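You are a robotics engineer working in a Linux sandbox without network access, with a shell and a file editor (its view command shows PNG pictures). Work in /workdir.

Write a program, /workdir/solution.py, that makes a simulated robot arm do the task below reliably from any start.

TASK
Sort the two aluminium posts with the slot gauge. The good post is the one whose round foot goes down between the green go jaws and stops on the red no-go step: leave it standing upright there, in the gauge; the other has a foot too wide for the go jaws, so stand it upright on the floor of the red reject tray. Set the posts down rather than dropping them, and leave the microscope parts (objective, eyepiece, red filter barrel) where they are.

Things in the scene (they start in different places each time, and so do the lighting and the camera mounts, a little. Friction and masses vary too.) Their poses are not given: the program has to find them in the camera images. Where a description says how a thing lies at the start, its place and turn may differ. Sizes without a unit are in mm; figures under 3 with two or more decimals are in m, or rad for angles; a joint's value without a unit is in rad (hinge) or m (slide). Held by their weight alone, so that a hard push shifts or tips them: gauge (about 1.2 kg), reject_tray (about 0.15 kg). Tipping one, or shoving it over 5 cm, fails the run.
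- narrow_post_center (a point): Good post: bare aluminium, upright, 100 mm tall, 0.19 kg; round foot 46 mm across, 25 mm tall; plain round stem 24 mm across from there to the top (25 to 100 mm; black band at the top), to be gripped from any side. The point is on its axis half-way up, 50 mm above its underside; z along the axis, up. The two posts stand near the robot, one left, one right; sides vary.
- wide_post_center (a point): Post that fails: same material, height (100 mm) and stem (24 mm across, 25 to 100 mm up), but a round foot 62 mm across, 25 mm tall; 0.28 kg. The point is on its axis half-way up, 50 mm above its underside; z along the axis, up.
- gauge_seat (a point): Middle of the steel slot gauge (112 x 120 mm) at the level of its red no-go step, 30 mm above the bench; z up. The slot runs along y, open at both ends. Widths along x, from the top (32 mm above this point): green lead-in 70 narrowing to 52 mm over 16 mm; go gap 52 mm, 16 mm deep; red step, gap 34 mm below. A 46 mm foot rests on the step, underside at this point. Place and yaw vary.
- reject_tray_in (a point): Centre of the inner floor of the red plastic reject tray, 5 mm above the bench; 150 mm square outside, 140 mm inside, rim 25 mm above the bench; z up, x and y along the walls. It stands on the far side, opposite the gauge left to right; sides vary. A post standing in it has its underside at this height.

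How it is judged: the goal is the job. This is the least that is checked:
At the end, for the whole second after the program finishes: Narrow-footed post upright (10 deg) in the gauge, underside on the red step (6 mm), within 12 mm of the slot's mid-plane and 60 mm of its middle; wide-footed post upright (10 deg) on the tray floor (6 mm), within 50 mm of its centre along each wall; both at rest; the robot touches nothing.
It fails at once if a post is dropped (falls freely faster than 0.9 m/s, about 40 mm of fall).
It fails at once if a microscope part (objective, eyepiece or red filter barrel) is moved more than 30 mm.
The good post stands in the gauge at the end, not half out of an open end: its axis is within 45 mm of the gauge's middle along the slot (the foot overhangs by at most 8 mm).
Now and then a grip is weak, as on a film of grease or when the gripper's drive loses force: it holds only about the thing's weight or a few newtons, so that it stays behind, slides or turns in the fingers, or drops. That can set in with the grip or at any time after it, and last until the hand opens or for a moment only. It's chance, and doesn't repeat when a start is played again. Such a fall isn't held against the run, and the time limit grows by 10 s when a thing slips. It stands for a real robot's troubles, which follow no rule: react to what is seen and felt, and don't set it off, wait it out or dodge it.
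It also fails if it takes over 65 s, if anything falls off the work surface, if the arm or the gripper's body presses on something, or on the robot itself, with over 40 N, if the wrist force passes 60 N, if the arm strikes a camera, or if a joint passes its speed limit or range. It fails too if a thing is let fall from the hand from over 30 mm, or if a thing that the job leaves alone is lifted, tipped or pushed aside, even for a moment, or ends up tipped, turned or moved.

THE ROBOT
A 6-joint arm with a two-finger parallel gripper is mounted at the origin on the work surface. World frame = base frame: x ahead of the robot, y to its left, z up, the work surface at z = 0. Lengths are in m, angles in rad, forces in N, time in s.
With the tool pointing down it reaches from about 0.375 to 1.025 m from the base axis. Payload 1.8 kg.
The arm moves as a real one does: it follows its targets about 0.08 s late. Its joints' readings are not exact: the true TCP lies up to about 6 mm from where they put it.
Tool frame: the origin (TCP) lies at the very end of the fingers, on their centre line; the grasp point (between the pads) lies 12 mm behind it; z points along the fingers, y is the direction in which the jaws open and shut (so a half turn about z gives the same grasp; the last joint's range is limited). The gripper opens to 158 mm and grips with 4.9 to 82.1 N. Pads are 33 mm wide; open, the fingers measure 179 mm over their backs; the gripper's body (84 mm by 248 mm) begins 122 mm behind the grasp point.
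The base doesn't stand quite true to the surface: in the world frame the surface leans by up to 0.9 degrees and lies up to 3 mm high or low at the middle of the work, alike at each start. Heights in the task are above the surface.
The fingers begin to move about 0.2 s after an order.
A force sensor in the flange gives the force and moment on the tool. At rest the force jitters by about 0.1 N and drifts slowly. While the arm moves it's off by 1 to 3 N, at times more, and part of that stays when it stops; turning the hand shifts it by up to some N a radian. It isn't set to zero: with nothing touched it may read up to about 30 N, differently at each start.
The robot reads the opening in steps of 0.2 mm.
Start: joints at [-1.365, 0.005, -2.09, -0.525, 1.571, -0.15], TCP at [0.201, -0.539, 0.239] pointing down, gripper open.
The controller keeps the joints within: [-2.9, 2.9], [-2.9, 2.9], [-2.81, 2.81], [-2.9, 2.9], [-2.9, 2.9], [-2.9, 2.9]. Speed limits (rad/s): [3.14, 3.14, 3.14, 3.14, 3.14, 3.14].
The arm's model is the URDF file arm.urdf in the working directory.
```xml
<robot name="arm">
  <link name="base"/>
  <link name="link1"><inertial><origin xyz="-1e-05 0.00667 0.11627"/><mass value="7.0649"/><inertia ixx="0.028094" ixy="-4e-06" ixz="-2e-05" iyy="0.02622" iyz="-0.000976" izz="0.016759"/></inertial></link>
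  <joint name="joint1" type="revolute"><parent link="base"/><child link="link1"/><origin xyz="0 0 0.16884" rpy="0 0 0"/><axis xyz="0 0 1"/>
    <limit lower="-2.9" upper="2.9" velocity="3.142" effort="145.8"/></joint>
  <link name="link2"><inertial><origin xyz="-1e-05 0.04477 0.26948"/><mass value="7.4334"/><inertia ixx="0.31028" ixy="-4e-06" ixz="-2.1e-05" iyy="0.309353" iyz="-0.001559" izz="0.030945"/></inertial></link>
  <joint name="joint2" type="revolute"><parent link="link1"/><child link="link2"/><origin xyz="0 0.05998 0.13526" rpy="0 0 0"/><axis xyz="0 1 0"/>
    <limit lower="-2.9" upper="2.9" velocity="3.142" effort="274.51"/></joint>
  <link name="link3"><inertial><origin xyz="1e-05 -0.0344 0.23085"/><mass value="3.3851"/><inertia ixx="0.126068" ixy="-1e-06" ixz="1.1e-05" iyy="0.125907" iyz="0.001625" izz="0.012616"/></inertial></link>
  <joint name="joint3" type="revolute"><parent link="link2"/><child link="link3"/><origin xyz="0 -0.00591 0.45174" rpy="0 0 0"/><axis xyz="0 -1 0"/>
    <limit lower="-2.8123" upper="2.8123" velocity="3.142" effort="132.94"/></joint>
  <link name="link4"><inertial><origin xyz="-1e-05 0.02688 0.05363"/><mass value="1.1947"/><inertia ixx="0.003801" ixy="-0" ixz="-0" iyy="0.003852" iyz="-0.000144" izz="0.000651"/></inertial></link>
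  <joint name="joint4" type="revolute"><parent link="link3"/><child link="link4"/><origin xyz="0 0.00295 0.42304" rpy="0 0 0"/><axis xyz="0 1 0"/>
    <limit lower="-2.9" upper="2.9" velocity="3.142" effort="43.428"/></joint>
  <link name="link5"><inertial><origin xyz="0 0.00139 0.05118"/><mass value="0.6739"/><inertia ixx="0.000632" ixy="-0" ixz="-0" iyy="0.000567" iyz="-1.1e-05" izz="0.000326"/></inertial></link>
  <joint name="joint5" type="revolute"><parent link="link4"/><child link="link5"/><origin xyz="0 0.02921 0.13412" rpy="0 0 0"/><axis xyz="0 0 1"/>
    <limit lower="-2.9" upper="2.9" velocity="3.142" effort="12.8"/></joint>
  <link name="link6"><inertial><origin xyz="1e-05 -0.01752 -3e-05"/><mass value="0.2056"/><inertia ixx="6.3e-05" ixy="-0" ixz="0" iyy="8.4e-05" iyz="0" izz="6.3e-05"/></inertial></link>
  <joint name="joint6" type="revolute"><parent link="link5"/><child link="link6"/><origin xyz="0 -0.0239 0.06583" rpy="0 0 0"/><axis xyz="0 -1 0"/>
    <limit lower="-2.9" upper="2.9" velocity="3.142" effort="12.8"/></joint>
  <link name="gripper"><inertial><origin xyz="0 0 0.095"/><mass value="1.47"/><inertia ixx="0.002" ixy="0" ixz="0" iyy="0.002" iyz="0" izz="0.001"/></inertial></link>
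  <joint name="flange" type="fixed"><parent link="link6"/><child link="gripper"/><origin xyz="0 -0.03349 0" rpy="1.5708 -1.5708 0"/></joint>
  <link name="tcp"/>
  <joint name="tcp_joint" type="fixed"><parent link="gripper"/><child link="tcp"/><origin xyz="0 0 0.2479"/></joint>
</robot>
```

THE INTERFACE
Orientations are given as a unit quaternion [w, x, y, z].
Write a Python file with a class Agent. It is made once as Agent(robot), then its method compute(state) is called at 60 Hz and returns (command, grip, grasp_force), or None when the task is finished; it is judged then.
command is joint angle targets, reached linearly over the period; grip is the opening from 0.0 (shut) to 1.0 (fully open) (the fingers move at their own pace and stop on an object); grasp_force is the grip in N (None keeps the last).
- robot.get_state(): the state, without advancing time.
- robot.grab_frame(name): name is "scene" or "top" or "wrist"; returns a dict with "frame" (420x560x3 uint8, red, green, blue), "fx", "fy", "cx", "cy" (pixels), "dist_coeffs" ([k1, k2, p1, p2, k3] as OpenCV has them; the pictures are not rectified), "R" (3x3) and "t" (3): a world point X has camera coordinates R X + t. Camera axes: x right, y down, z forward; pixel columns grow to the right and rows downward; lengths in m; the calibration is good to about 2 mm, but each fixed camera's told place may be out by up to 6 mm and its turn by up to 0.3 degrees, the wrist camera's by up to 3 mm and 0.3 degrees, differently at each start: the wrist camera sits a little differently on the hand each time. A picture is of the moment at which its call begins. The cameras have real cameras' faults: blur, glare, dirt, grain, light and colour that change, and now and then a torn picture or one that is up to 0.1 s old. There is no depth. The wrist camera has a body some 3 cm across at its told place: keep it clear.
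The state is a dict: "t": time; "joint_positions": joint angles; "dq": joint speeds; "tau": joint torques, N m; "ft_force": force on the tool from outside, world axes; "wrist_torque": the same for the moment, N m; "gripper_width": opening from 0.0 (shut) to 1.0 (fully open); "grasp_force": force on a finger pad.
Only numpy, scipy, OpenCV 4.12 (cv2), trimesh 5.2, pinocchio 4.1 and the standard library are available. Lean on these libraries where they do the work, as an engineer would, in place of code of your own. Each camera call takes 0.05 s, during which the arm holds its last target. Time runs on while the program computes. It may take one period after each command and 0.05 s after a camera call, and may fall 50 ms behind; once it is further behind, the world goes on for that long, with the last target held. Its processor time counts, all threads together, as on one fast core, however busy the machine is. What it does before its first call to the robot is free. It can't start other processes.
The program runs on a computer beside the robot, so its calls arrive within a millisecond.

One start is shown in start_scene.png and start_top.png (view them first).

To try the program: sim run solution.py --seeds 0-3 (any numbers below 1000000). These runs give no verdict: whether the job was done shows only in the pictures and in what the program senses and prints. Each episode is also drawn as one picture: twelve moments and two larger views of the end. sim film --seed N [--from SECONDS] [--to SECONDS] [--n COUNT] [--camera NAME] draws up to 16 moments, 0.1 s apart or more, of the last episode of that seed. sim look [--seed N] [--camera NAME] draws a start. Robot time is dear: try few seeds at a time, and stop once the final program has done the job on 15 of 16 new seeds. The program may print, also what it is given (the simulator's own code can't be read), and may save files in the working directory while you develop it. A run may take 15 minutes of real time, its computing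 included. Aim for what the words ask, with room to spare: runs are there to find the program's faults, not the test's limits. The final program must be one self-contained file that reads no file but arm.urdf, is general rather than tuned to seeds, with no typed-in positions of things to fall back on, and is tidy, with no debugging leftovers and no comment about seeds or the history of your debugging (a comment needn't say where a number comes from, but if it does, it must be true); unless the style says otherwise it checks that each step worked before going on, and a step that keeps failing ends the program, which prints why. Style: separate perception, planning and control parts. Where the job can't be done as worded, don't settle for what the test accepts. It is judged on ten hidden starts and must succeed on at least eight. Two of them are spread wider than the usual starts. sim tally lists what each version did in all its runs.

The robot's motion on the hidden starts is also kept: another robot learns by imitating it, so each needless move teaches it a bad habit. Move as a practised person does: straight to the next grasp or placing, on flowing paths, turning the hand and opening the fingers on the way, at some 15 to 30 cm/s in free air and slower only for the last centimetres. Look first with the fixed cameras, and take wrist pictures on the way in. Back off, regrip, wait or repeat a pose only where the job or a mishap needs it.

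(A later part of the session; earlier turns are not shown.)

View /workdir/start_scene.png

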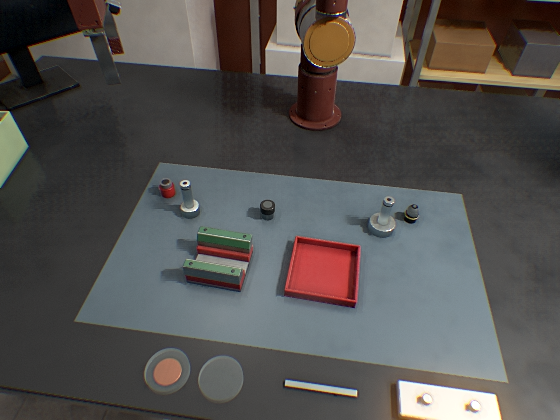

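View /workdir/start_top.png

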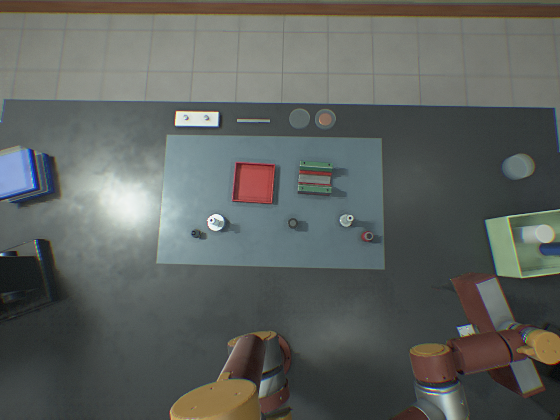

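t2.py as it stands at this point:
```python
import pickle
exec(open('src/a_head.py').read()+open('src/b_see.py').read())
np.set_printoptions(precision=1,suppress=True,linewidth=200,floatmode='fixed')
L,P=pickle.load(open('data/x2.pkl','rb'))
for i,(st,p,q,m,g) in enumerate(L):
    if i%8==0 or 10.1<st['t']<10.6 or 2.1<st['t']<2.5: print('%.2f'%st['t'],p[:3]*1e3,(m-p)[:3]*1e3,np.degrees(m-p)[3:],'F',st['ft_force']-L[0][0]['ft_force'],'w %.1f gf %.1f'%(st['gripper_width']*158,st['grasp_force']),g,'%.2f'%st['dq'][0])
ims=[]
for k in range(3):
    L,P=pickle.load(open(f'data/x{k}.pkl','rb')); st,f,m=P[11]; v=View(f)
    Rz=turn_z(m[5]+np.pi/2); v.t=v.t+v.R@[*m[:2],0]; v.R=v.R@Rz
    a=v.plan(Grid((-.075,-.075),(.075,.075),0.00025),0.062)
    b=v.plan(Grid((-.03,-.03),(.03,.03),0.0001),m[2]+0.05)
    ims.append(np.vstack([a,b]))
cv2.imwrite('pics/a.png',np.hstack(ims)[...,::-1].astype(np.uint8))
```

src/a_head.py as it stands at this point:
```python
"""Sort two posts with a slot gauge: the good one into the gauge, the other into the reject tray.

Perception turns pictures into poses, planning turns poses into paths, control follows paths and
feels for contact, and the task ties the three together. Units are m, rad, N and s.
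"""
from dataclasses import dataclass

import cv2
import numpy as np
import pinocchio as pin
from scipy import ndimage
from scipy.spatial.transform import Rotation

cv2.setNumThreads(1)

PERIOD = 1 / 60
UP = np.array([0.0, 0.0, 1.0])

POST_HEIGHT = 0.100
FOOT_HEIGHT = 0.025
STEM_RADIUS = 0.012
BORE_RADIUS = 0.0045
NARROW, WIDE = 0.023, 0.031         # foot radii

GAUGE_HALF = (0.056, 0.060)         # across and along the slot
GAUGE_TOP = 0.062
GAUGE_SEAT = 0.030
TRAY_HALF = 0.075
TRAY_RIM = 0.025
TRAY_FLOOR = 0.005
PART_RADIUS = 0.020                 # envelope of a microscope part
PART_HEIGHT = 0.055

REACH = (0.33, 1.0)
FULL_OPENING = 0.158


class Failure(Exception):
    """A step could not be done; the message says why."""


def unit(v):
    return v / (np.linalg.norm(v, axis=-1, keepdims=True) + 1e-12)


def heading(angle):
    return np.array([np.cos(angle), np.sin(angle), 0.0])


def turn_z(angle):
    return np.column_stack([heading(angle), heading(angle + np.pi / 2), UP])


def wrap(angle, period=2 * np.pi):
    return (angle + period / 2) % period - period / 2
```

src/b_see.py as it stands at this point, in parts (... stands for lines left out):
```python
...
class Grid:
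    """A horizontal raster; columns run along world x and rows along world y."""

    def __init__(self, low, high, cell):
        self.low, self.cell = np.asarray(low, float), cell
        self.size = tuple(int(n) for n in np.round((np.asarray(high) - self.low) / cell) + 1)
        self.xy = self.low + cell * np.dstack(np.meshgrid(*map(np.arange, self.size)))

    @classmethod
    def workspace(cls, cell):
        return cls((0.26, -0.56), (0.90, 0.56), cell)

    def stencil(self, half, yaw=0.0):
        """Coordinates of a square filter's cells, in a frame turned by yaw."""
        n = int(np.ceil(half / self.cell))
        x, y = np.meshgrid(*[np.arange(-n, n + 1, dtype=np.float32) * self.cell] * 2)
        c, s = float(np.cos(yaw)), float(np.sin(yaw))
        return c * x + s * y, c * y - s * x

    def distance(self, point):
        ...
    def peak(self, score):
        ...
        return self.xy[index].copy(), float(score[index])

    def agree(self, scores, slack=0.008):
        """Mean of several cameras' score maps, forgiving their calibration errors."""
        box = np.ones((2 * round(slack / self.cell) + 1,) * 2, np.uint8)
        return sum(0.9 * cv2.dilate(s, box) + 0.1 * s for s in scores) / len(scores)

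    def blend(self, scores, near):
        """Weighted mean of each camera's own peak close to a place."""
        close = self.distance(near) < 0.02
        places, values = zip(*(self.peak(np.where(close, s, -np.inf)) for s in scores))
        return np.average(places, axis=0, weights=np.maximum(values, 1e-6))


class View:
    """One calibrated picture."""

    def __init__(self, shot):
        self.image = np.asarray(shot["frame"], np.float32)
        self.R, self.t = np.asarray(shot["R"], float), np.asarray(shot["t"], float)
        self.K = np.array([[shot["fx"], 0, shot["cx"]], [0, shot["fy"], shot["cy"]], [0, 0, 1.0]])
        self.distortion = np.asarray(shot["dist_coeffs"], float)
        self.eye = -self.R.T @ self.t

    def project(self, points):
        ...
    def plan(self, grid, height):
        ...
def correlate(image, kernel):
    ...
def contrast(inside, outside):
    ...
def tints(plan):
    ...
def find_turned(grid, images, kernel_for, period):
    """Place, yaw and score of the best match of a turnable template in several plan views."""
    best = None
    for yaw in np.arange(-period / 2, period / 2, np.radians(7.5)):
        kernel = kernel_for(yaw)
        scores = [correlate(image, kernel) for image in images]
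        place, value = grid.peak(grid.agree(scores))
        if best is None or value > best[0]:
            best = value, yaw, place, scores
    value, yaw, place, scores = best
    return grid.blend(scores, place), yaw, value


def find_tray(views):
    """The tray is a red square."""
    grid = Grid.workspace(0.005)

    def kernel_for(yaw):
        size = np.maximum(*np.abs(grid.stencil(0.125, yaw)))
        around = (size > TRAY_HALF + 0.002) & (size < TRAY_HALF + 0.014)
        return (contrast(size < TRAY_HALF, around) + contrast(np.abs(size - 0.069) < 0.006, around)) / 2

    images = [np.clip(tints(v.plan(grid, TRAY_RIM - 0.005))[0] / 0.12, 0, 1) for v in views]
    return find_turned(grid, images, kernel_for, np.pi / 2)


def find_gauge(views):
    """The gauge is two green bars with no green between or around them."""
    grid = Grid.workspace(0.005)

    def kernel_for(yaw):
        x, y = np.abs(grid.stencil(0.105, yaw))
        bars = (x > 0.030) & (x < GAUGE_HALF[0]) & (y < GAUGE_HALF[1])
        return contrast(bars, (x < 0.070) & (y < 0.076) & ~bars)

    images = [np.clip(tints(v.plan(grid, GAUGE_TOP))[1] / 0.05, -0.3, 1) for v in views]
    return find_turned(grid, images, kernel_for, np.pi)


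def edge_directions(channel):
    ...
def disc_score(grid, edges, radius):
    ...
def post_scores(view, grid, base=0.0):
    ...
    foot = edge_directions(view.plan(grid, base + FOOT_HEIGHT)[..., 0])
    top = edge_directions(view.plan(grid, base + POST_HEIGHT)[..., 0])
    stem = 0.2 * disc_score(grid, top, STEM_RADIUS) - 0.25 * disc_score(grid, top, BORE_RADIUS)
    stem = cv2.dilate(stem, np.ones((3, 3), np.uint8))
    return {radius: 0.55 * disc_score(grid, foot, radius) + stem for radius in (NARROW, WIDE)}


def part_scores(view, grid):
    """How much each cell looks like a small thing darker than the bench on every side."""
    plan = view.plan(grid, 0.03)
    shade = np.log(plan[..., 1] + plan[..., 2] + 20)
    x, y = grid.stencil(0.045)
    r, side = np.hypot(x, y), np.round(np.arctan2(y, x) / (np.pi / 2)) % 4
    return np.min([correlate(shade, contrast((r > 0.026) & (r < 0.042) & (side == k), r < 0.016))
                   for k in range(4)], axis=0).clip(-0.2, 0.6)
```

```bash
cd /workdir; python - <<'E'
s=open('src/a_head.py').read()
s=s.replace("from scipy import ndimage\nfrom scipy.spatial.transform import Rotation\n","").replace("BORE_RADIUS = 0.0045","BORE_RADIUS = 0.0048                # the dark hole in a post's top")
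s=s.replace("from dataclasses import dataclass","from collections import deque\nfrom dataclasses import dataclass, field\nfrom itertools import product")
s=s.replace("REACH = (0.33, 1.0)\nFULL_OPENING = 0.158\n","FULL_OPENING = 0.158\nWORK_OPENING = 0.066\nGRIP_FORCE = 45.0\n").replace("PART_HEIGHT = 0.055","PART_HEIGHT = 0.050")
s=s.replace('''    """A step could not be done; the message says why."""
''','''    """The job cannot go on; the message says why."""


class Mishap(Exception):
    """A step went wrong, and the post has to be found and taken again."""
''')
s+='''def leaning(tilt, bearing):
    """Unit vectors that lean from the vertical by tilt, towards bearing."""
    return np.stack([np.sin(tilt) * np.cos(bearing), np.sin(tilt) * np.sin(bearing), np.cos(tilt)], -1)


@dataclass(eq=False)
class Block:
    """An upright prism on the bench: a rectangle, grown all round by radius."""
    xy: np.ndarray
    height: float
    half: tuple = (0.0, 0.0)
    yaw: float = 0.0
    radius: float = 0.0

    def local(self, xy):
        return (xy - self.xy) @ turn_z(self.yaw)[:2, :2]

    def gap(self, xy):
        """Horizontal distance of places from the outline."""
        return np.linalg.norm(np.maximum(np.abs(self.local(xy)) - self.half, 0), axis=-1) - self.radius

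    def clearance(self, points):
        return np.maximum(self.gap(points[:, :2]), points[:, 2] - self.height).min()


@dataclass(eq=False)
class Post:
    radius: float
    base: np.ndarray                # centre of the underside
    axis: np.ndarray = field(default_factory=UP.copy)

    @property
    def name(self):
        return "narrow post" if self.radius == NARROW else "wide post"

    @property
    def tilt(self):
        return float(np.arccos(np.clip(self.axis[2], -1, 1)))


@dataclass
class Scene:
    """What is known about the things on the bench."""
    gauge: Block
    tray: Block
    posts: list
    parts: list

    def obstacles(self, handled):
        """Everything but the post being handled."""
        others = [Block(p.base[:2], p.base[2] + height, radius=radius)
                  for p in self.posts if p is not handled
                  for height, radius in ((POST_HEIGHT, STEM_RADIUS), (FOOT_HEIGHT, p.radius))]
        return [self.gauge, self.tray, *self.parts, *others]

    def support(self, xy):
        """Height at which an upright post would stand at these places."""
        in_slot = np.abs(self.gauge.local(xy)[..., 0]) < 0.025
        return np.where(self.gauge.gap(xy) == 0, np.where(in_slot, GAUGE_SEAT, GAUGE_TOP),
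                        np.where(self.tray.gap(xy) == 0, TRAY_FLOOR, 0.0))

    def is_sorted(self, post):
        block, room = (self.gauge, (0.010, 0.030)) if post.radius == NARROW else (self.tray, 0.042)
        return post.tilt == 0 and bool(np.all(np.abs(block.local(post.base[:2])) < room))


'''
open('src/a_head.py','w').write(s)

s=open('src/b_see.py').read()
s=s.replace('''    def stencil(self''','''    @classmethod
    def around(cls, xy, reach, cell):
        return cls(xy[:2] - reach, xy[:2] + reach, cell)

    def stencil(self''')
a=s.index("    def blend("); b=s.index("class View")
s=s[:a]+'''    def peaks_near(self, scores, near):
        """Each camera's own peak close to a place: places and scores."""
        close = self.distance(near) < 0.02
        return map(np.array, zip(*(self.peak(np.where(close, s, -np.inf)) for s in scores)))

    def blend(self, scores, near):
        places, values = self.peaks_near(scores, near)
        return np.average(places, axis=0, weights=np.maximum(values, 1e-6))


'''+s[b:]
a=s.index("        self.eye = "); b=s.index("    def plan(")
s=s[:a]+'''
    @property
    def eye(self):
        return -self.R.T @ self.t

    def shift(self, offset):
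        """Correct the camera's told place by a world offset."""
        self.t = self.t - self.R @ offset

    def project(self, points):
        local = points @ self.R.T + self.t
        x, y = local[..., 0] / local[..., 2], local[..., 1] / local[..., 2]
        k1, k2, p1, p2, k3 = self.distortion
        r2 = x * x + y * y
        scale = 1 + r2 * (k1 + r2 * (k2 + r2 * k3)) + 2 * (p1 * y + p2 * x)
        return ((self.K[0, 0] * (x * scale + p2 * r2) + self.K[0, 2]).astype(np.float32),
                (self.K[1, 1] * (y * scale + p1 * r2) + self.K[1, 2]).astype(np.float32))

'''+s[b:]
s=s.replace("return grid.blend(scores, place), yaw, value","return grid.blend(scores, place), float(yaw), value")
s=s.replace("    return find_turned(grid, images, kernel_for, np.pi / 2)","    xy, yaw, score = find_turned(grid, images, kernel_for, np.pi / 2)\n    return Block(xy, TRAY_RIM, (TRAY_HALF, TRAY_HALF), yaw), score")
s=s.replace("    return find_turned(grid, images, kernel_for, np.pi)","    xy, yaw, score = find_turned(grid, images, kernel_for, np.pi)\n    return Block(xy, GAUGE_TOP, GAUGE_HALF, yaw), score")
s=s[:s.index("def part_scores")]
s+='''def standing_scores(view, grid, scene, radius):
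    """Like post_scores for one foot, with the post standing on whatever is at each cell."""
    support = scene.support(grid.xy)
    return sum((support == base) * post_scores(view, grid, base)[radius] for base in np.unique(support))


def find_parts(views, known):
    """The three microscope parts are small things darker than the bench on every side."""
    grid = Grid.workspace(0.004)
    x, y = grid.stencil(0.045)
    r, side = np.hypot(x, y), np.round(np.arctan2(y, x) / (np.pi / 2)) % 4
    kernels = [contrast((r > 0.026) & (r < 0.042) & (side == k), r < 0.016) for k in range(4)]
    scores = []
    for view in views:
        shade = np.log(view.plan(grid, PART_HEIGHT / 2)[..., 1:].sum(axis=2) + 20)
        scores.append(np.min([correlate(shade, kernel) for kernel in kernels], axis=0))
    score = grid.agree(scores, slack=0.004)
    for block in known:
        score[block.gap(grid.xy) < 0.018] = -1
    parts = []
    for _ in range(3):
        xy, _ = grid.peak(score)
        score[grid.distance(xy) < 0.05] = -1
        parts.append(Block(xy, PART_HEIGHT, radius=PART_RADIUS))
    return parts


def sight_post(view, base):
    """Foot radius and place of the upright post near base in a wrist picture, or None."""
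    grid = Grid.around(base, 0.066, 0.001)
    close = grid.distance(base) < 0.03
    peaks = {radius: grid.peak(np.where(close, score, -1))
             for radius, score in post_scores(view, grid, base[2]).items()}
    radius = max(peaks, key=lambda r: peaks[r][1])
    xy, score = peaks[radius]
    return (radius, xy) if score > 0.5 else None


def search_standing(view, scene, post, near):
    """Underside centre of a lost post that a wrist picture shows standing upright, or None."""
    grid = Grid.around(near, 0.16, 0.00125)
    xy, score = grid.peak(standing_scores(view, grid, scene, post.radius))
    return np.array([*xy, scene.support(xy)]) if score > 0.65 else None


def gauge_edges():
    """Points on the borders of the green jaws, and for each the direction into the green."""
    edges = []
    for s in (-1, 1):
        for y in np.linspace(-0.055, 0.055, 16):
            edges.append((s * GAUGE_HALF[0], y, GAUGE_TOP, -s, 0, 0))
            edges.append((s * 0.026, y, GAUGE_TOP - 0.016, s, 0, 0))
        for x, end in product((0.042, 0.046, 0.050, 0.053), (-1, 1)):
            edges.append((s * x, end * GAUGE_HALF[1], GAUGE_TOP, 0, -end, 0))
    return np.hsplit(np.array(edges), 2)


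def sight_gauge(view, gauge):
    """The gauge, fitted coarse to fine to the green jaws in a wrist picture, or None."""
    green = tints(view.image)[1].clip(-0.08, 0.12)
    points, inward = gauge_edges()

    def sample(poses, model):
        c, s = np.cos(poses[:, 3:]), np.sin(poses[:, 3:])
        x, y, z = model.T
        world = np.stack([c * x - s * y, s * x + c * y, np.ones_like(c) * z], -1) + poses[:, None, :3]
        return cv2.remap(green, *view.project(world), cv2.INTER_LINEAR, borderMode=cv2.BORDER_REPLICATE)

    pose = np.array([*gauge.xy, 0.0, gauge.yaw])
    for step, reach, rises in ((0.005, 4, [0]), (0.002, 2, [0]),
                               (0.001, 2, [-4, 0, 4]), (0.0004, 1, [-5, 0, 5])):
        span = range(-reach, reach + 1)
        poses = pose + step * np.array(list(product(span, span, rises, (-24, -12, 0, 12, 24))))
        probe = inward * (step + 0.001)
        votes = np.tanh((sample(poses, points + probe) - sample(poses, points - probe)) / 0.08)
        best = np.argmax(votes.mean(axis=1))
        pose = poses[best]
    weaker_jaw = min(jaw.mean() for jaw in np.split(votes[best], 2))
    return Block(pose[:2], GAUGE_TOP, GAUGE_HALF, pose[3]) if weaker_jaw > 0.18 else None


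def sight_bore(view, top, reach):
    """Where the line of sight to a post's bore, expected near top, meets top's level, or None."""
    grid = Grid.around(top, reach + 0.014, 0.0006)
    edges = edge_directions(view.plan(grid, top[2])[..., 1])
    score = np.max([0.35 * disc_score(grid, edges, STEM_RADIUS * size)
                    - 0.65 * disc_score(grid, edges, BORE_RADIUS * size) for size in (0.98, 0.9, 0.82)], axis=0)
    xy, value = grid.peak(np.where(grid.distance(top) < reach, score, -1))
    return np.array([*xy, top[2]]) if value > 0.55 else None


def edge_orientations(image):
    """Edge normals of a picture as doubled-angle vectors, which ignore which side is brighter."""
    gx, gy = edge_directions(image[..., 0])
    return np.dstack([gx * gx - gy * gy, 2 * gx * gy])


def outline_scores(view, orientations, radius, poses):
    """How well a post's outline lies on the edges, for poses (x, y, z of its middle, tilt, bearing)."""
    middle, axis = poses[:, None, :3], leaning(poses[:, 3], poses[:, 4])[:, None]
    sight = unit(view.eye - middle)
    side = unit(np.cross(axis, sight))
    front = np.cross(side, axis)
    top_shows = np.sum(axis * sight, axis=-1) > 0
    bottom, shoulder, top = -POST_HEIGHT / 2, FOOT_HEIGHT - POST_HEIGHT / 2, POST_HEIGHT / 2
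    pieces = []
    for r, levels in ((STEM_RADIUS, np.linspace(shoulder + 0.012, top - 0.003, 7)),
                      (radius, np.linspace(bottom + 0.006, shoulder - 0.006, 2))):
        pieces += [(middle + levels[:, None] * axis + s * r * side, axis, True) for s in (-1, 1)]
    for r, level, count, face_shows in ((radius, bottom, 14, ~top_shows), (radius, shoulder, 14, top_shows),
                                        (STEM_RADIUS, top, 8, top_shows)):
        angle = (np.arange(count)[:, None] + 0.25) * 2 * np.pi / count
        c, s = np.cos(angle), np.sin(angle)
        pieces.append((middle + level * axis + r * (c * front + s * side), c * side - s * front,
                       face_shows | (c.T > 0)))
    total = seen = 0
    for points, tangent, visible in pieces:
        u, v = view.project(points)
        u2, v2 = view.project(points + 0.002 * tangent)
        angle = 2 * np.arctan2(v2 - v, u2 - u)
        edge = cv2.remap(orientations, u, v, cv2.INTER_LINEAR)
        visible = np.broadcast_to(visible, u.shape)
        total = total - np.sum(visible * (edge[..., 0] * np.cos(angle) + edge[..., 1] * np.sin(angle)), axis=1)
        seen = seen + visible.sum(axis=1)
    return total / seen


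def fit_fallen(views, radius, places):
    """Best pose and score of a post lying or leaning at one of the given places."""
    orientations = [edge_orientations(view.image) for view in views]

    def score(poses):
        each = [outline_scores(v, o, radius, poses) for v, o in zip(views, orientations)]
        return (np.mean(each, axis=0) + np.min(each, axis=0)) / 2

    lying = np.pi / 2 + np.arctan2(radius - STEM_RADIUS, POST_HEIGHT - FOOT_HEIGHT)
    attitudes = [(z, tilt, bearing)
                 for z, tilt, count in ((0.023, lying, 24), (0.036, 1.4, 18), (0.060, 0.35, 8))
                 for bearing in np.arange(count) * 2 * np.pi / count]
    poses = np.array([(*xy, *attitude) for xy in places for attitude in attitudes])
    poses = poses[np.argsort(-score(poses))[:24]]
    random = np.random.default_rng(0)
    for spread in np.geomspace(1, 0.15, 12):
        steps = spread * random.normal(size=(len(poses), 48, 5)) * (0.004, 0.004, 0.004, 0.1, 0.15)
        steps[:, 0] = 0
        trials = poses[:, None] + steps
        values = score(trials.reshape(-1, 5)).reshape(len(poses), -1)
        poses, values = trials[np.arange(len(poses)), values.argmax(axis=1)], values.max(axis=1)
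    return poses[values.argmax()], float(values.max())


class Overview:
    """Finds things with the two fixed cameras."""

    def __init__(self, robot):
        self.robot = robot
        self.first = []             # the views of the untouched scene
        self.sightings = {}         # per post, where each camera saw it in those views
        self.offsets = np.zeros((2, 3))

    def views(self):
        views = [View(self.robot.grab_frame(name)) for name in ("top", "scene")]
        for view, offset in zip(views, self.offsets):
            view.shift(offset)
        return views

    def survey(self):
        """The whole scene, from new pictures until everything shows clearly."""
        grid = Grid.workspace(0.002)
        for strictness in (1.0, 0.9, 0.8, 0.7):
            self.first = views = self.views()
            (gauge, gauge_score), (tray, tray_score) = find_gauge(views), find_tray(views)
            clarity = {"gauge": gauge_score / 0.3, "tray": tray_score / 0.35}
            maps = [post_scores(view, grid) for view in views]
            # The posts stand nearer the robot than the far side of the gauge and the tray.
            free = grid.xy[..., 0] < max(gauge.xy[0], tray.xy[0]) + TRAY_HALF
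            posts = []
            for radius in (WIDE, NARROW):
                scores = [m[radius] for m in maps]
                xy, score = grid.peak(np.where(free, grid.agree(scores), -1))
                free &= grid.distance(xy) > 0.05
                post = Post(radius, np.array([*grid.blend(scores, xy), 0.0]))
                self.sightings[post], _ = grid.peaks_near(scores, xy)
                clarity[post.name] = score / 0.65
                posts.append(post)
            unclear = [name for name, value in clarity.items() if value < strictness]
            if not unclear:
                feet = [Block(p.base[:2], FOOT_HEIGHT, radius=p.radius) for p in posts]
                return Scene(gauge, tray, posts, find_parts(views, [gauge, tray, *feet]))
        raise Failure("the fixed cameras do not show the " + " or the ".join(unclear))

    def register(self, post):
        """Line the fixed cameras up with the arm, once the hand has located an untouched post."""
        if post in self.sightings:
            for view, offset, xy in zip(self.first, self.offsets, self.sightings.pop(post)):
                view.shift(-offset)
                offset[:2] = post.base[:2] - xy
                view.shift(offset)

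    def changed_places(self, view, near):
        """The places around near that have brightened most in the top camera since the start."""
        grid = Grid.around(near, 0.3, 0.0025)
        now, before = (np.log(cv2.GaussianBlur(v.plan(grid, FOOT_HEIGHT), (0, 0), 1.5) + 20)
                       for v in (view, self.first[0]))
        change = now - before
        change = np.abs(change - cv2.blur(change, (61, 61))).max(axis=2)
        pale = now.min(axis=2)
        change *= pale > cv2.blur(pale, (61, 61))
        change = cv2.GaussianBlur(change, (0, 0), 5)[::2, ::2]
        return grid.xy[::2, ::2].reshape(-1, 2)[np.argsort(-change.ravel())[:500]]

    def relocate(self, scene, post, near):
        """Update the pose of a lost post, upright or not; False if it does not show."""
        views = self.views()
        tray, score = find_tray(views)
        if score > 0.35:
            scene.tray = tray
        grid = Grid.around(near, 0.25, 0.002)
        scores = [standing_scores(view, grid, scene, post.radius) for view in views]
        xy, score = grid.peak(grid.agree(scores, slack=0.002))
        if score > 0.68:
            xy = grid.blend(scores, xy)
            post.base, post.axis = np.array([*xy, scene.support(xy)]), UP
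            return True
        other = next(p for p in scene.posts if p is not post)
        places = [xy for xy in self.changed_places(views[0], near) if np.linalg.norm(xy - other.base[:2]) > 0.04]
        pose, score = fit_fallen(views, post.radius, places)
        if score < 0.33:
            return False
        post.axis = leaning(*pose[3:])
        post.base = pose[:3] - post.axis * POST_HEIGHT / 2
        if post.tilt < 0.12:
            post.base, post.axis = np.array([*pose[:2], scene.support(pose[:2])]), UP
        return True


'''
open('src/b_see.py','w').write(s)
E
cat > src/c_plan.py <<'E'
# ==================================================================== planning
# A pose is (x, y, z, roll, pitch, yaw) of the TCP. With no roll or pitch the tool points down;
# pitch turns it about the jaws' direction and leans the hand towards heading(yaw).

TOOL_DOWN = np.diag([1.0, -1.0, -1.0])
CRUISE, CLIMB, INSERT, CREEP = 0.28, 0.20, 0.07, 0.025      # m/s
TURN_RATE = 1.3
GRIP_HEIGHT = 0.050                 # of the fingertips above a post's underside
HEADROOM = 0.025                    # left over whatever is passed
FEEL_RANGE = 0.015                  # either side of the height where contact is expected


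def make_pose(xyz, yaw=0.0, pitch=0.0):
    return np.array([*xyz, 0.0, pitch, yaw])


def rotation(pose):
    return pin.rpy.rpyToMatrix(pose[3:]) @ TOOL_DOWN


class Kinematics:
    def __init__(self):
        self.model = pin.buildModelFromUrdf("arm.urdf")
        self.data = self.model.createData()
        self.tcp = self.model.getFrameId("tcp")

    def placement(self, q):
        pin.framesForwardKinematics(self.model, self.data, q)
        return self.data.oMf[self.tcp]

    def forward(self, q):
        tcp = self.placement(q)
        return np.concatenate([tcp.translation, pin.rpy.matrixToRpy(tcp.rotation @ TOOL_DOWN)])

    def inverse(self, pose, q):
        """Joint angles for a pose, continuing from q; None if it is out of reach."""
        wanted = rotation(pose)
        for _ in range(15):
            tcp = self.placement(q)
            error = np.concatenate([pose[:3] - tcp.translation, pin.log3(wanted @ tcp.rotation.T)])
            if np.abs(error).max() < 1e-5:
                return q
            J = pin.computeFrameJacobian(self.model, self.data, q, self.tcp, pin.LOCAL_WORLD_ALIGNED)
            q = q + np.linalg.solve(J.T @ J + 1e-6 * np.eye(6), J.T @ error)
        return None

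    def can_follow(self, q, poses):
        """Whether the way through the poses keeps off the joint limits and the wrist singularity."""
        for a, b in zip(poses, poses[1:]):
            for pose in np.linspace(a, b, 7)[1:]:
                q = self.inverse(pose, q)
                if q is None or np.any(np.abs(q) > self.model.upperPositionLimit - 0.12) or np.sin(q[4]) < 0.4:
                    return False
        return True


class Stroke:
    """A straight change of pose that eases in and out. Overlapping strokes add up to flowing paths."""

    def __init__(self, delta, speed, ramp, start=0.0):
        self.delta, self.start = delta, start
        span = max(np.linalg.norm(delta[:3]) / speed, np.linalg.norm(delta[3:]) / TURN_RATE, 1e-3)
        self.ramp = min(ramp, np.sqrt(ramp * span))
        self.span = max(span, self.ramp)

    @property
    def end(self):
        return self.start + self.span + self.ramp

    def progress(self, t):
        def run_up(t):
            u = np.clip(t / self.ramp, 0, 1)
            return self.ramp * (u - np.sin(np.pi * u) / np.pi) / 2 + np.maximum(t - self.ramp, 0)
        return (run_up(t - self.start) - run_up(t - self.start - self.span)) / self.span

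    def time_at(self, distance):
        """When the stroke has covered this distance."""
        times = np.linspace(self.start, self.end, 120)
        return float(np.interp(distance, self.progress(times) * np.linalg.norm(self.delta[:3]), times))


@dataclass
class Path:
    """Up, across and down with rounded corners; times count from the path's start."""
    rise: Stroke
    across: Stroke
    descent: Stroke
    creep: Stroke = None

    @property
    def strokes(self):
        return [s for s in (self.rise, self.across, self.descent, self.creep) if s]

    def time_within(self, distance):
        """When this much of the way across is left."""
        return self.across.time_at(np.linalg.norm(self.across.delta[:3]) - distance)


def hand_points():
    """Points on the open fingers, the gripper's body and the wrist camera, in the tool frame."""
    inner = WORK_OPENING / 2
    fingers = [(x, s * y, z) for x in (-0.0165, 0, 0.0165) for s in (-1, 1)
               for y, z in ((inner, 0), (inner + 0.011, 0), (inner + 0.014, -0.03), (inner + 0.02, -0.07))]
    body = product((-0.042, 0, 0.042), np.linspace(-0.124, 0.124, 11), (-0.134, -0.17, -0.21))
    return np.array([*fingers, *body, (0.09, -0.015, -0.21)])


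class Planner:
    """Chooses grasps and paths for the scene as it is known."""

    def __init__(self, kinematics, scene):
        self.kinematics, self.scene, self.hand = kinematics, scene, hand_points()

    def clearance(self, pose, post):
        points = pose[:3] + self.hand @ rotation(pose).T
        return min(block.clearance(points) for block in self.scene.obstacles(post))

    def path(self, start, goal, post, hang=None, descent_speed=CLIMB, feel=False):
        """A path over everything on the way. hang is how far a held post reaches below the TCP;
        with feel, the path ends by creeping through the goal's height."""
        line = np.linspace(start[:2], goal[:2], 60)
        blocks = self.scene.obstacles(post)
        if hang is None:
            blocks.append(Block(post.base[:2], post.base[2] + POST_HEIGHT, radius=STEM_RADIUS))
        passed = [b.height for b in blocks if b.gap(line).min() < 0.06]
        floor = max(PART_HEIGHT, *passed, goal[2] - (hang or 0) - HEADROOM) + (hang or 0)
        level = floor + HEADROOM
        rise = Stroke(make_pose(UP * max(level - start[2], 0)), CLIMB, 0.35)
        over = make_pose([*goal[:2], level], goal[5], goal[4])
        across = Stroke(over - start - rise.delta, CRUISE, 0.55)
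        descent = Stroke(goal - over + make_pose(UP * FEEL_RANGE * feel), descent_speed, 0.35)
        path = Path(rise, across, descent)
        across.start = max(rise.time_at(floor + 0.005 - start[2]) - across.time_at(0.004), 0)
        descent.start = max(path.time_within(0.002) - descent.time_at(HEADROOM - 0.012), rise.end)
        if feel:
            path.creep = Stroke(make_pose(-UP * 2 * FEEL_RANGE), CREEP, 0.3, descent.end - 0.35)
        return path

    def destination(self, post, hang, yaw):
        """The TCP's pose with the post in its place; in the gauge the jaws lie across the slot."""
        if post.radius == WIDE:
            return make_pose([*self.scene.tray.xy, TRAY_FLOOR + hang], yaw)
        gauge = self.scene.gauge
        return make_pose([*gauge.xy, GAUGE_SEAT + hang], yaw + wrap(gauge.yaw + np.pi / 2 - yaw, np.pi))

    def first_reachable(self, options, q, start, what):
        for _, *poses in sorted(options, key=lambda option: option[0]):
            if self.kinematics.can_follow(q, [start, *poses]):
                return poses
        raise Failure(f"there is no clear, reachable way to {what}")

    def grasp(self, q, start, post):
        """Poses to take an upright post and to set it down: clear of its neighbours, turning least."""
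        options = []
        aligned = self.destination(post, 0, start[5])[5]
        for height, turn in product((GRIP_HEIGHT, GRIP_HEIGHT + 0.022), np.radians(range(-180, 181, 20))):
            take = make_pose(post.base + UP * height, aligned + turn)
            put = self.destination(post, height, take[5])
            room = self.clearance(take, post)
            if room > 0.004:
                cost = (abs(take[5] - start[5]) + 1.5 * abs(put[5] - take[5])
                        + 400 * max(0.016 - room, 0) + 100 * (height - GRIP_HEIGHT))
                options.append((cost, take, put))
        return self.first_reachable(options, q, start, f"take the {post.name}")

    def standing_places(self, post):
        """Where a fallen post could be stood up, best first."""
        grid = Grid.around(post.base, 0.15, 0.03)
        room = np.min([block.gap(grid.xy) for block in self.scene.obstacles(post)], axis=0)
        usable = ((room > 0.06) & (grid.distance((0, 0)) > 0.43)
                  & (grid.xy[..., 0] < max(self.scene.gauge.xy[0], self.scene.tray.xy[0]) + TRAY_HALF))
        bench = [np.array([*xy, 0.0]) for xy in grid.xy[usable][np.argsort(grid.distance(post.base)[usable])]]
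        return [np.array([*self.scene.tray.xy, TRAY_FLOOR])] * (post.radius == WIDE) + bench[:12:3]

    def righting(self, q, start, post):
        """Poses to take a fallen post's stem with the hand leaning one way and to stand it up with the
        hand leaning the other, and how far the post then hangs below the TCP."""
        bearing = np.arctan2(post.axis[1], post.axis[0])
        places = self.standing_places(post)
        options = []
        for flip, share in product((-2, -1, 0, 1, 2), (0.45, 0.3)):
            yaw = start[5] + wrap(bearing - start[5]) + flip * np.pi
            sign, lean = (-1) ** abs(flip), share * post.tilt
            tip = post.base + 0.062 * post.axis - 0.012 * np.cos(lean) * leaning(lean, bearing)
            take = make_pose(tip, yaw, sign * lean)
            take_room = self.clearance(take, post)
            if take_room <= 0.001:
                continue
            held_base = rotation(take).T @ (post.base - tip)
            for (rank, place), turn in product(enumerate(places), np.radians(range(-135, 136, 45))):
                put = make_pose(place, yaw + turn, sign * (lean - post.tilt))
                put[:3] -= rotation(put) @ held_base
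                if self.clearance(put, post) > 0.015:
                    cost = abs(yaw - start[5]) + abs(turn) + 2 * rank - 5 * share + 400 * max(0.012 - take_room, 0)
                    options.append((cost, take, put))
        take, put = self.first_reachable(options, q, start, f"stand the fallen {post.name} up")
        return take, put, put[:3] + rotation(put) @ rotation(take).T @ (post.base - take[:3])

    @staticmethod
    def aside(start, home):
        """A pose towards home from which the arm does not hide the bench below start."""
        here = np.arctan2(start[1], start[0])
        bearing = here + np.clip(np.arctan2(home[1], home[0]) - here, -1.0, 1.0)
        return make_pose(np.hypot(*home[:2]) * heading(bearing) + UP * home[2], start[5] + bearing - here)


E
cat > src/d_ctl.py <<'E'
# ===================================================================== control
# Whatever takes time is a generator that yields once per control period.

CAMERA_HOLD = 0.05
CONTACT_FORCE = 3.5
CRASH_FORCE = 25.0


class Arm:
    """Plays strokes, works the gripper and watches the force sensor."""

    def __init__(self, robot, kinematics):
        self.robot, self.kinematics = robot, kinematics
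        self.state = robot.get_state()
        self.q = np.array(self.state["joint_positions"], float)
        self.anchor = kinematics.forward(self.q)
        self.strokes = []
        self.clock = 0.0
        self.lead = 0.0
        self.opening = FULL_OPENING
        self.holding = False
        self.forces = deque([np.array(self.state["ft_force"])] * 24, maxlen=24)

    def command(self):
        """The order for the coming period. A long computation pauses the path instead of skipping it."""
        self.clock += min(self.robot.get_state()["t"] - self.state["t"], CAMERA_HOLD) + PERIOD
        q = self.kinematics.inverse(self.pose_at(self.clock + self.lead), self.q)
        if q is None:
            raise Failure("the path leaves the arm's reach")
        self.q = q
        return q, self.opening / FULL_OPENING, GRIP_FORCE

    def sense(self, state):
        self.state = state
        self.forces.append(np.array(state["ft_force"]))

    def pose_at(self, t):
        return self.anchor + sum(s.delta * s.progress(t) for s in self.strokes)

    @property
    def target(self):
        return self.pose_at(self.clock)

    @property
    def measured(self):
        return self.kinematics.forward(np.array(self.state["joint_positions"], float))

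    @property
    def width(self):
        return self.state["gripper_width"] * FULL_OPENING

    @property
    def end(self):
        return max((s.end for s in self.strokes), default=self.clock)

    def push(self, samples=2):
        """The force that has just come onto the tool; the sensor's bias and drift cancel."""
        forces = np.array(self.forces)
        return forces[-samples:].mean(axis=0) - np.median(forces[:14], axis=0)

    def play(self, *strokes):
        """Add strokes to the motion; their times become clock times."""
        self.anchor = self.anchor + sum(s.delta for s in self.strokes if s.end <= self.clock)
        self.strokes = [s for s in self.strokes if s.end > self.clock]
        for stroke in strokes:
            stroke.start += self.clock
            self.strokes.append(stroke)

    def nudge(self, delta):
        """Blend a correction into the motion."""
        self.play(Stroke(delta, 0.1, 1.0 if np.linalg.norm(delta[:3]) < 0.015 else 0.3))

    def brake(self, duration=0.25):
        """Replace the motion by a smooth stop."""
        here = self.target
        stop = Stroke((self.pose_at(self.clock + PERIOD) - here) / PERIOD * duration, CRUISE, duration)
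        stop.start, stop.span, stop.ramp = self.clock - duration, duration, duration
        self.anchor, self.strokes = here - stop.delta / 2, [stop]

    def step(self):
        """Let one period pass, then check that the load is still held and nothing was hit."""
        yield
        if self.holding and self.width < STEM_RADIUS * 1.4:
            self.holding = False
            self.brake()
            raise Mishap("it slipped out of the fingers")
        push = self.push(4)
        if np.linalg.norm(push) > CRASH_FORCE:
            self.anchor, self.strokes = np.concatenate([self.measured[:3], self.target[3:]]), []
            self.forces.extend([self.forces[-1]] * self.forces.maxlen)
            self.nudge(make_pose(0.005 * unit(push)))
            for _ in range(self.forces.maxlen * 2):
                yield
            raise Mishap("the hand ran into something")

    def until(self, t):
        while self.clock < t:
            yield from self.step()

    def finish(self, settle=0.0):
        yield from self.until(self.end + settle)

    def picture(self):
        """A wrist picture and the pose it is taken from. The arm holds its target meanwhile, so
        that target is taken from the middle of the hold."""
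        self.lead = CAMERA_HOLD / 2
        yield
        self.lead = 0.0
        return View(self.robot.grab_frame("wrist")), self.measured

    def feel_down(self, slow_from):
        """Go on until something bears the tool, and rest there; the force felt, or None."""
        while self.clock < self.end:
            yield from self.step()
            push = self.push()
            if push[2] > CONTACT_FORCE * (1 if self.clock > slow_from else 2):
                self.anchor, self.strokes = self.target, []
                self.play(Stroke(make_pose(UP * (self.measured[2] - 0.0005 - self.anchor[2])), CLIMB, 0.2))
                return push
        return None

    def grip(self):
        """Close on a stem and check that it is held."""
        self.opening = 0.0
        deadline, widths = self.clock + 1.2, deque(maxlen=4)
        while self.clock < deadline:
            yield
            widths.append(self.width)
            if self.width < WORK_OPENING - 0.01 and np.ptp(widths) < 0.0005:
                break
        if abs(self.width - 2 * STEM_RADIUS) > 0.005:
            raise Mishap(f"the fingers closed to {self.width * 1000:.0f} mm, not on the stem")
        self.holding = True

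    def release(self):
        """Open, and go on as soon as the fingers stand clear of a stem."""
        self.opening, self.holding = WORK_OPENING, False
        deadline = self.clock + 2.0
        while self.width < 2 * STEM_RADIUS + 0.012:
            if self.clock > deadline:
                raise Failure("the gripper does not open")
            yield


E
cat > src/e_task.py <<'E'
# ======================================================================== task

MAX_MISHAPS = 5


@dataclass
class Hold:
    """How a post sits in the fingers."""
    height: float                   # of the TCP above its underside when it was gripped
    bore: np.ndarray = None         # where its bore was then, in the tool frame
    slid: float = 0.0               # how far it has slid down since

    @property
    def hang(self):
        return self.height + self.slid


class Sorter:
    """The job, step by step, with a check after each step."""

    def __init__(self, arm, overview, scene):
        self.arm, self.overview, self.scene = arm, overview, scene
        self.planner = Planner(arm.kinematics, scene)
        self.home = arm.target
        self.camera_error = np.zeros(3)     # of the wrist camera's told place, in the tool frame

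    def run(self):
        """The good post goes first, so that the gauge has passed it before the other is rejected."""
        waiting, mishaps = list(self.scene.posts), 0
        while waiting:
            post = min(waiting, key=lambda p: p.radius)
            lost = False
            while lost or not self.scene.is_sorted(post):
                try:
                    if lost:
                        yield from self.find_again(post)
                        lost = False
                    elif post.tilt > 0:
                        yield from self.stand_up(post)
                    else:
                        yield from self.sort(post)
                except Mishap as mishap:
                    print(f"{post.name}: {mishap}")
                    lost, mishaps = True, mishaps + 1
                    if mishaps > MAX_MISHAPS:
                        raise Failure(f"handling the {post.name} keeps going wrong") from mishap
            waiting.remove(post)
        yield from self.arm.finish(0.1)
        print("Done: the narrow post stands in the gauge and the wide post in the tray.")

    def sort(self, post):
        yaw = yield from self.approach(post)
        hold = yield from self.take(post)
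        yield from self.deliver(post, hold, yaw)
        yield from self.leave(post)

    def look(self):
        view, pose = yield from self.arm.picture()
        view.shift(-rotation(pose) @ self.camera_error)
        return view, pose

    def approach(self, post):
        """Bring the open fingers round the stem, aiming by wrist pictures; the yaw to set it down at."""
        arm = self.arm
        take, put = self.planner.grasp(arm.q, arm.pose_at(arm.end), post)
        path = self.start_path(take, post)
        arm.opening = WORK_OPENING
        yield from arm.until(path.time_within(0.012))
        radii = []
        for _ in range(4):
            view, _ = yield from self.look()
            sighting = sight_post(view, post.base)
            if sighting:
                radius, xy = sighting
                radii.append(radius)
                error = np.array([*(xy - post.base[:2]), 0.0])
                post.base = post.base + error
                arm.nudge(make_pose(error))
                if len(radii) > 1 and np.linalg.norm(error) < 0.005:
                    break
            yield from arm.until(arm.clock + 0.22)
        if not radii:
            raise Mishap("it is not where it was seen")
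        if len(radii) > 1 and post.radius not in radii:
            if any(self.scene.is_sorted(p) for p in self.scene.posts):
                raise Mishap("its foot is not of the expected size")
            a, b = self.scene.posts
            a.radius, b.radius = b.radius, a.radius
        self.overview.register(post)
        yield from arm.finish(-0.12)        # the fingers start later than the arm stops
        return put[5]

    def start_path(self, goal, post, **how):
        """Set off to a goal, flowing on from the end of the present motion."""
        arm = self.arm
        path = self.planner.path(arm.pose_at(arm.end), goal, post, **how)
        for stroke in path.strokes:
            stroke.start += max(arm.end - arm.clock - 0.35, 0)
        arm.play(*path.strokes)
        return path

    def take(self, post):
        """Grip the stem. The jaws centre it, so its bore shows the wrist camera's sideways error."""
        yield from self.arm.grip()
        view, pose = yield from self.look()
        hold = Hold(self.arm.target[2] - post.base[2])
        bore = sight_bore(view, post.base + UP * POST_HEIGHT, 0.014)
        if bore is not None:
            hold.bore = rotation(pose).T @ (bore - pose[:3])
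            self.camera_error[1] += hold.bore[1]
            hold.bore[1] = 0.0
        return hold

    def check_hold(self, hold, view, pose):
        """See whether the post has slid down in the fingers, and carry it that much higher."""
        if hold.bore is None:
            return
        R = rotation(pose)
        eye = R.T @ (view.eye - pose[:3])
        bore = sight_bore(view, pose[:3] + R @ (hold.bore + (0.007, 0, 0)), 0.016)
        if bore is not None:
            ray = R.T @ (bore - view.eye)
            slid = eye[2] + ray[2] * (hold.bore[0] - eye[0]) / ray[0] - hold.bore[2]
            slid = float(np.clip(slid, 0, POST_HEIGHT - hold.height))
            if abs(slid - hold.slid) > 0.005:
                self.arm.play(Stroke(make_pose(UP * (slid - hold.slid)), CLIMB, 0.25))
                hold.slid = slid

    def aim(self, post, hold, goal):
        """Take a wrist picture and steer the goal by it; how far the slot's middle was off, or None."""
        view, pose = yield from self.look()
        self.check_hold(hold, view, pose)
        if post.radius == WIDE:
            return 0.0
        gauge = sight_gauge(view, self.scene.gauge)
        if gauge is None:
            return None
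        self.scene.gauge = gauge
        error = self.planner.destination(post, hold.height, goal[5]) - goal
        goal += error
        self.arm.nudge(error)
        return abs(error[:3] @ heading(gauge.yaw))

    def deliver(self, post, hold, yaw):
        """Carry the post to its place and lower it until it stands there."""
        arm, gauging = self.arm, post.radius == NARROW
        goal = self.planner.destination(post, hold.height, yaw)
        path = self.start_path(goal, post, hang=hold.height, feel=True,
                               descent_speed=INSERT if gauging else 0.15)
        yield from arm.until(max(path.time_within(0.16), path.rise.end - 0.15))
        self.check_hold(hold, *(yield from self.look()))
        if gauging:
            yield from arm.until(path.time_within(0.012))
            yield from self.aim(post, hold, goal)
        yield from arm.until(path.across.end + (0.05 if gauging else -0.15))
        for _ in range(3):
            error = yield from self.aim(post, hold, goal)
            if error is not None and error < 0.002:
                break
            yield from arm.until(arm.clock + 0.08)
        yield from self.seat(post, hold, goal, path.descent.end - 0.1)
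        post.base = goal[:3] - UP * hold.height

    def seat(self, post, hold, goal, slow_from):
        """Lower to contact; if the foot catches on the way, ease off, aim anew and lower again."""
        arm = self.arm
        for _ in range(4):
            push = yield from arm.feel_down(slow_from)
            if push is not None and arm.measured[2] - hold.slid - goal[2] < 0.011:
                return
            height, slid = arm.measured[2], hold.slid
            view, pose = yield from self.look()
            self.check_hold(hold, view, pose)
            arm.strokes, arm.anchor = [], arm.target
            borne = push is not None or hold.slid < slid
            if (borne and height - hold.slid - goal[2] < 0.011) or height - goal[2] < -0.011:
                return
            if push is not None:
                arm.nudge(make_pose(UP * 0.006))
                yield from arm.finish(0.1)
                error = yield from self.aim(post, hold, goal)
                if post.radius == NARROW and (error is None or error < 0.0015):
                    across = heading(self.scene.gauge.yaw)
                    arm.nudge(make_pose(0.003 * np.sign(push @ across) * across))
                yield from arm.finish(0.2)
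            depth = arm.target[2] - goal[2] - hold.slid + FEEL_RANGE
            arm.play(Stroke(make_pose(-UP * max(depth, FEEL_RANGE)), CREEP, 0.2))
        raise Failure(f"the {post.name} does not go down to its place")

    def leave(self, post):
        """Let go, rise clear of the stem and see on the way that the post stays standing."""
        arm = self.arm
        yield from arm.release()
        self.rise_to(post.base[2] + POST_HEIGHT + HEADROOM)
        yield from arm.until(arm.clock + 0.08)
        for _ in range(4):
            view, _ = yield from self.look()
            sighting = sight_post(view, post.base)
            if sighting:
                post.base[:2] = sighting[1]
                return
            yield from arm.until(arm.clock + 0.15)
        raise Mishap("it is not standing where it was set down")

    def rise_to(self, height):
        climb = max(height - self.arm.pose_at(self.arm.end)[2], 0)
        self.arm.play(Stroke(make_pose(UP * climb), CLIMB, 0.35))

    def find_again(self, post):
        """Find a lost post: with the wrist camera if it stands below, else with the fixed cameras."""
        arm = self.arm
        near = arm.measured[:2]
        if arm.holding:
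            arm.play(Stroke(make_pose(-UP * arm.target[2]), 2 * CREEP, 0.3))
            yield from arm.feel_down(arm.clock + 0.3)
        yield from arm.release()
        self.rise_to(self.scene.support(near) + POST_HEIGHT + HEADROOM)
        yield from arm.finish(0.4)
        view, _ = yield from self.look()
        base = search_standing(view, self.scene, post, near)
        if base is not None:
            post.base, post.axis = base, UP
            return
        self.start_path(self.planner.aside(arm.target, self.home), post)
        yield from arm.finish(0.1)
        for _ in range(3):
            if self.overview.relocate(self.scene, post, near):
                return
            yield
        raise Failure(f"the {post.name} is lost from sight")

    def stand_up(self, post):
        """Pick up a fallen post and stand it on its foot."""
        arm = self.arm
        take, put, place = self.planner.righting(arm.q, arm.pose_at(arm.end), post)
        path = self.start_path(take + make_pose(UP * FEEL_RANGE), post)
        arm.play(Stroke(make_pose(-UP * FEEL_RANGE), CREEP, 0.2, path.descent.end - 0.2 - arm.clock))
        if (yield from arm.feel_down(path.descent.end)) is not None:
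            arm.nudge(make_pose(UP * 0.003))
        yield from arm.grip()
        hang = put[2] - place[2]
        self.rise_to(PART_HEIGHT + HEADROOM + hang)
        path = self.start_path(put, post, hang=hang + 0.01, descent_speed=0.12, feel=True)
        yield from arm.until(path.descent.start)
        if (yield from arm.feel_down(path.descent.end)) is None:
            raise Mishap("it did not meet the bench")
        post.base, post.axis = place, UP
        yield from arm.release()
        self.rise_to(place[2] + POST_HEIGHT + 2 * HEADROOM)
        yield from arm.finish()


class Agent:
    def __init__(self, robot):
        self.robot = robot
        self.kinematics = Kinematics()
        self.arm = self.job = None

    def compute(self, state):
        try:
            if self.job is None:
                overview = Overview(self.robot)
                scene = overview.survey()
                self.arm = Arm(self.robot, self.kinematics)
                self.job = Sorter(self.arm, overview, scene).run()
            else:
                self.arm.sense(state)
            next(self.job)
            return self.arm.command()
        except StopIteration:
            return None
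        except Failure as failure:
            print(f"Stopped: {failure}.")
            return None
E
cat > dbg_tail.py <<'E'


# ---- development instrumentation
import pickle,time,os
np.set_printoptions(precision=1,suppress=True,linewidth=200,floatmode='fixed')
G={}
def _t(): return '%.2f'%G['a'].arm.state['t'] if G['a'].arm else ''
_pk=Grid.peak
def pk(s,sc):
    r=_pk(s,sc); G.setdefault('pk',[]).append(round(r[1],2)); return r
Grid.peak=pk
def trace(name,fmt):
    f=globals()[name]
    def w(*a):
        G['pk']=[]; t=time.process_time(); r=f(*a); print(_t(),name,'#%d'%(len(G['pics'])-1),None if r is None else fmt(r,a),G['pk'],'%dms'%((time.process_time()-t)*1e3)); return r
    globals()[name]=w
trace('sight_post',lambda r,a:f'{r[0]} {(r[1]-a[1][:2])*1e3}')
trace('sight_gauge',lambda r,a:f'{a[1].local(r.xy)*1e3} {np.degrees(r.yaw-a[1].yaw):.1f}')
trace('sight_bore',lambda r,a:f'{rotation(G["a"].arm.measured).T@(r-a[1])*1e3}')
trace('search_standing',lambda r,a:f'{r*1e3}')
trace('fit_fallen',lambda r,a:f'{r[0][:3]*1e3} {np.degrees(r[0][3:])} {r[1]:.2f}')
_fd=Arm.feel_down
def fd(s,t):
    r=yield from _fd(s,t); print(_t(),'contact',r,s.measured[:3]*1e3,'%.2f'%(s.clock-t)); return r
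Arm.feel_down=fd
class Rob:
    def __init__(s,r): s.r=r
    def get_state(s): return s.r.get_state()
    def grab_frame(s,n):
        f=s.r.grab_frame(n); G['pics'].append((n,_t(),f)); return f
_A=Agent
class Agent(_A):
    def __init__(s,r): G.update(a=s,pics=[],log=[]); super().__init__(Rob(r))
    def compute(s,st):
        r=super().compute(st)
        if r is not None: G['log'].append((st,r[0],s.arm.target,s.arm.measured,s.arm.holding))
        else:
            n='data/r%d.pkl'%(time.time()*1000%1e8); pickle.dump((G['log'],G['pics']),open(n,'wb'))
            print(n,'min grip %.1f'%min([l[0]['grasp_force'] for l in G['log'] if l[4]]+[99]))
        return r
E
cat > mk.sh <<'E'
cat src/[a-e]_*.py > solution.py; cat solution.py dbg_tail.py > dbg.py
E
sh mk.sh; sim run dbg.py --seeds 0-2
```

```text
seed 0: ran (14.72 s, 0.24 s of it while the program computed)
  peaks (forces smoothed over 0.04 s; joint_speed as a share of its limit): {'wrist_N': 5.51, 'joint_speed': 0.36}
  printed:
    3.67 sight_post #2 0.023 [7.0 3.0] [0.83, 0.3] 7ms
    3.92 sight_post #3 0.023 [-1.0 -1.0] [0.85, 0.28] 11ms
    4.62 sight_bore #4 [-0.6 -0.5  0.0] [0.8] 11ms
    5.29 sight_bore #5 [-6.8 -0.1 -0.0] [0.79] 7ms
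    5.88 sight_bore #6 [-6.8 -0.1 -0.0] [0.79] 9ms
    5.88 sight_gauge #6 None [] 11ms
    6.17 sight_bore #7 [-6.8 -0.1 -0.0] [0.81] 7ms
    6.17 sight_gauge #7 None [] 15ms
    6.28 sight_bore #8 [-6.8 -0.1  0.0] [0.79] 7ms
    6.28 sight_gauge #8 None [] 10ms
    6.38 sight_bore #9 [-6.8 -0.0  0.0] [0.79] 11ms
    6.38 sight_gauge #9 [-0.2  3.6] 1.2 [] 8ms
    6.88 contact [-1.3 -0.2  3.8] [621.9 177.7  83.8] 0.42
    7.26 sight_post #10 0.023 [ 2.0 -3.0] [0.64, 0.46] 11ms
    9.11 sight_post #11 0.031 [10.0  3.0] [0.3, 0.85] 8ms
    9.36 sight_post #12 0.031 [0.0 0.0] [0.38, 0.83] 11ms
    10.21 sight_bore #13 [-1.1 -0.2  0.0] [0.91] 10ms
    10.81 sight_bore #14 [-6.8 -0.2 -0.0] [0.89] 7ms
    11.49 sight_bore #15 [-6.8 -0.2 -0.0] [0.92] 8ms
    12.32 contact [-2.1  1.3  4.3] [ 688.4 -174.8   57.6] 0.50
    12.71 sight_post #16 0.031 [ 3.0 -1.0] [0.39, 0.51] 11ms
    Done: the narrow post stands in the gauge and the wide post in the tray.
    data/r16733628.pkl min grip 44.9
seed 1: ran (13.88 s, 0.27 s of it while the program computed)
  peaks (forces smoothed over 0.04 s; joint_speed as a share of its limit): {'wrist_N': 7.35, 'joint_speed': 0.25}
  printed:
    2.10 sight_post #2 0.023 [ 5.0 -2.0] [0.82, 0.49] 7ms
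    2.35 sight_post #3 0.023 [-1.0  0.0] [0.83, 0.41] 10ms
    3.05 sight_bore #4 [-2.2 -3.4 -0.0] [0.95] 11ms
    3.97 sight_bore #5 [-6.8  0.1  0.0] [0.95] 7ms
    4.55 sight_bore #6 [-6.8  0.0  0.0] [0.94] 7ms
    4.55 sight_gauge #6 [ 0.0 -5.6] -1.1 [] 19ms
    4.87 sight_bore #7 [-6.8  0.1  0.0] [0.94] 7ms
    4.87 sight_gauge #7 [0.2 0.3] -0.3 [] 8ms
    5.73 contact [-1.9  0.8  6.5] [ 676.2 -141.7   81.3] 0.60
    6.12 sight_post #8 0.023 [2.0 1.0] [0.75, 0.52] 9ms
    8.32 sight_post #9 0.031 [ 2.0 -1.0] [0.36, 0.82] 7ms
    8.57 sight_post #10 0.031 [0.0 0.0] [0.36, 0.82] 11ms
    9.42 sight_bore #11 [-1.0 -1.0  0.0] [0.94] 7ms
    10.02 sight_bore #12 [-6.5 -0.3  0.0] [0.93] 7ms
    10.68 sight_bore #13 [-6.5 -0.3  0.0] [0.92] 7ms
    11.48 contact [-2.0 -0.3  3.6] [639.6 195.5  58.3] 0.46
    11.87 sight_post #14 0.031 [1.0 1.0] [0.45, 0.62] 8ms
    Done: the narrow post stands in the gauge and the wide post in the tray.
    data/r16732954.pkl min grip 45.0
seed 2: ran (20.06 s, 0.39 s of it while the program computed)
  peaks (forces smoothed over 0.04 s; joint_speed as a share of its limit): {'wrist_N': 6.43, 'joint_speed': 0.34}
  printed:
    2.74 sight_post #2 0.023 [2.0 0.0] [0.84, 0.42] 7ms
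    2.99 sight_post #3 0.023 [-1.0 -1.0] [0.85, 0.47] 11ms
    3.69 sight_bore #4 [-1.4 -0.8  0.0] [0.97] 7ms
    4.49 sight_bore #5 [-7.0 -0.1 -0.0] [0.96] 8ms
    5.09 sight_bore #6 [-7.0 -0.1 -0.0] [0.94] 7ms
    5.09 sight_gauge #6 None [] 15ms
    5.39 sight_bore #7 [-6.3  2.3 -0.0] [0.96] 11ms
    5.39 sight_gauge #7 None [] 15ms
    5.49 sight_bore #8 [-6.6  1.7 -0.0] [0.97] 11ms
    5.49 sight_gauge #8 None [] 8ms
    5.59 sight_bore #9 [-6.7  0.4  0.0] [0.96] 11ms
    5.59 sight_gauge #9 [0.4 2.5] -2.5 [] 11ms
    6.24 contact [-2.2  0.1  4.8] [644.2  99.5  80.4] 0.57
    6.62 sight_post #10 0.023 [2.0 1.0] [0.67, 0.52] 7ms
    7.72 sight_post #11 0.031 [0.0 2.0] [0.34, 0.84] 11ms
    7.97 sight_post #12 0.031 [ 0.0 -1.0] [0.34, 0.84] 7ms
    8.82 sight_bore #13 [ 0.0  0.4 -0.0] [0.97] 10ms
    wide post: it slipped out of the fingers
    10.21 search_standing #14 [556.6 216.9   0.0] [0.87] 95ms
    10.52 sight_post #15 0.031 [0.0 1.0] [0.31, 0.85] 11ms
    10.77 sight_post #16 0.031 [ 0.0 -1.0] [0.39, 0.81] 11ms
    11.47 sight_bore #17 [ 0.4 -1.2  0.0] [0.96] 11ms
    wide post: it slipped out of the fingers
    12.85 search_standing #18 [552.1 214.4   0.0] [0.88] 99ms
    13.18 sight_post #19 0.031 [0.0 0.0] [0.3, 0.87] 7ms
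    13.43 sight_post #20 0.031 [0.0 0.0] [0.38, 0.82] 11ms
    14.12 sight_bore #21 [ 0.2 -0.4  0.0] [0.96] 7ms
    15.76 sight_bore #22 [-6.5 -0.1 -0.0] [0.86] 7ms
    16.46 sight_bore #23 [-7.0  0.2 -0.0] [0.88] 7ms
    17.68 contact [-3.2  1.0  7.5] [ 656.9 -112.7   62.0] 0.34
    18.06 sight_post #24 0.031 [ 3.0 -1.0] [0.5, 0.72] 11ms
    Done: the narrow post stands in the gauge and the wide post in the tray.
    data/r16746748.pkl min grip 0.0
seed 0 drawn, picture: /workdir/pics/film_20_0.png
seed 1 drawn, picture: /workdir/pics/film_20_1.png
seed 2 drawn, picture: /workdir/pics/film_20_2.png
3 run
```

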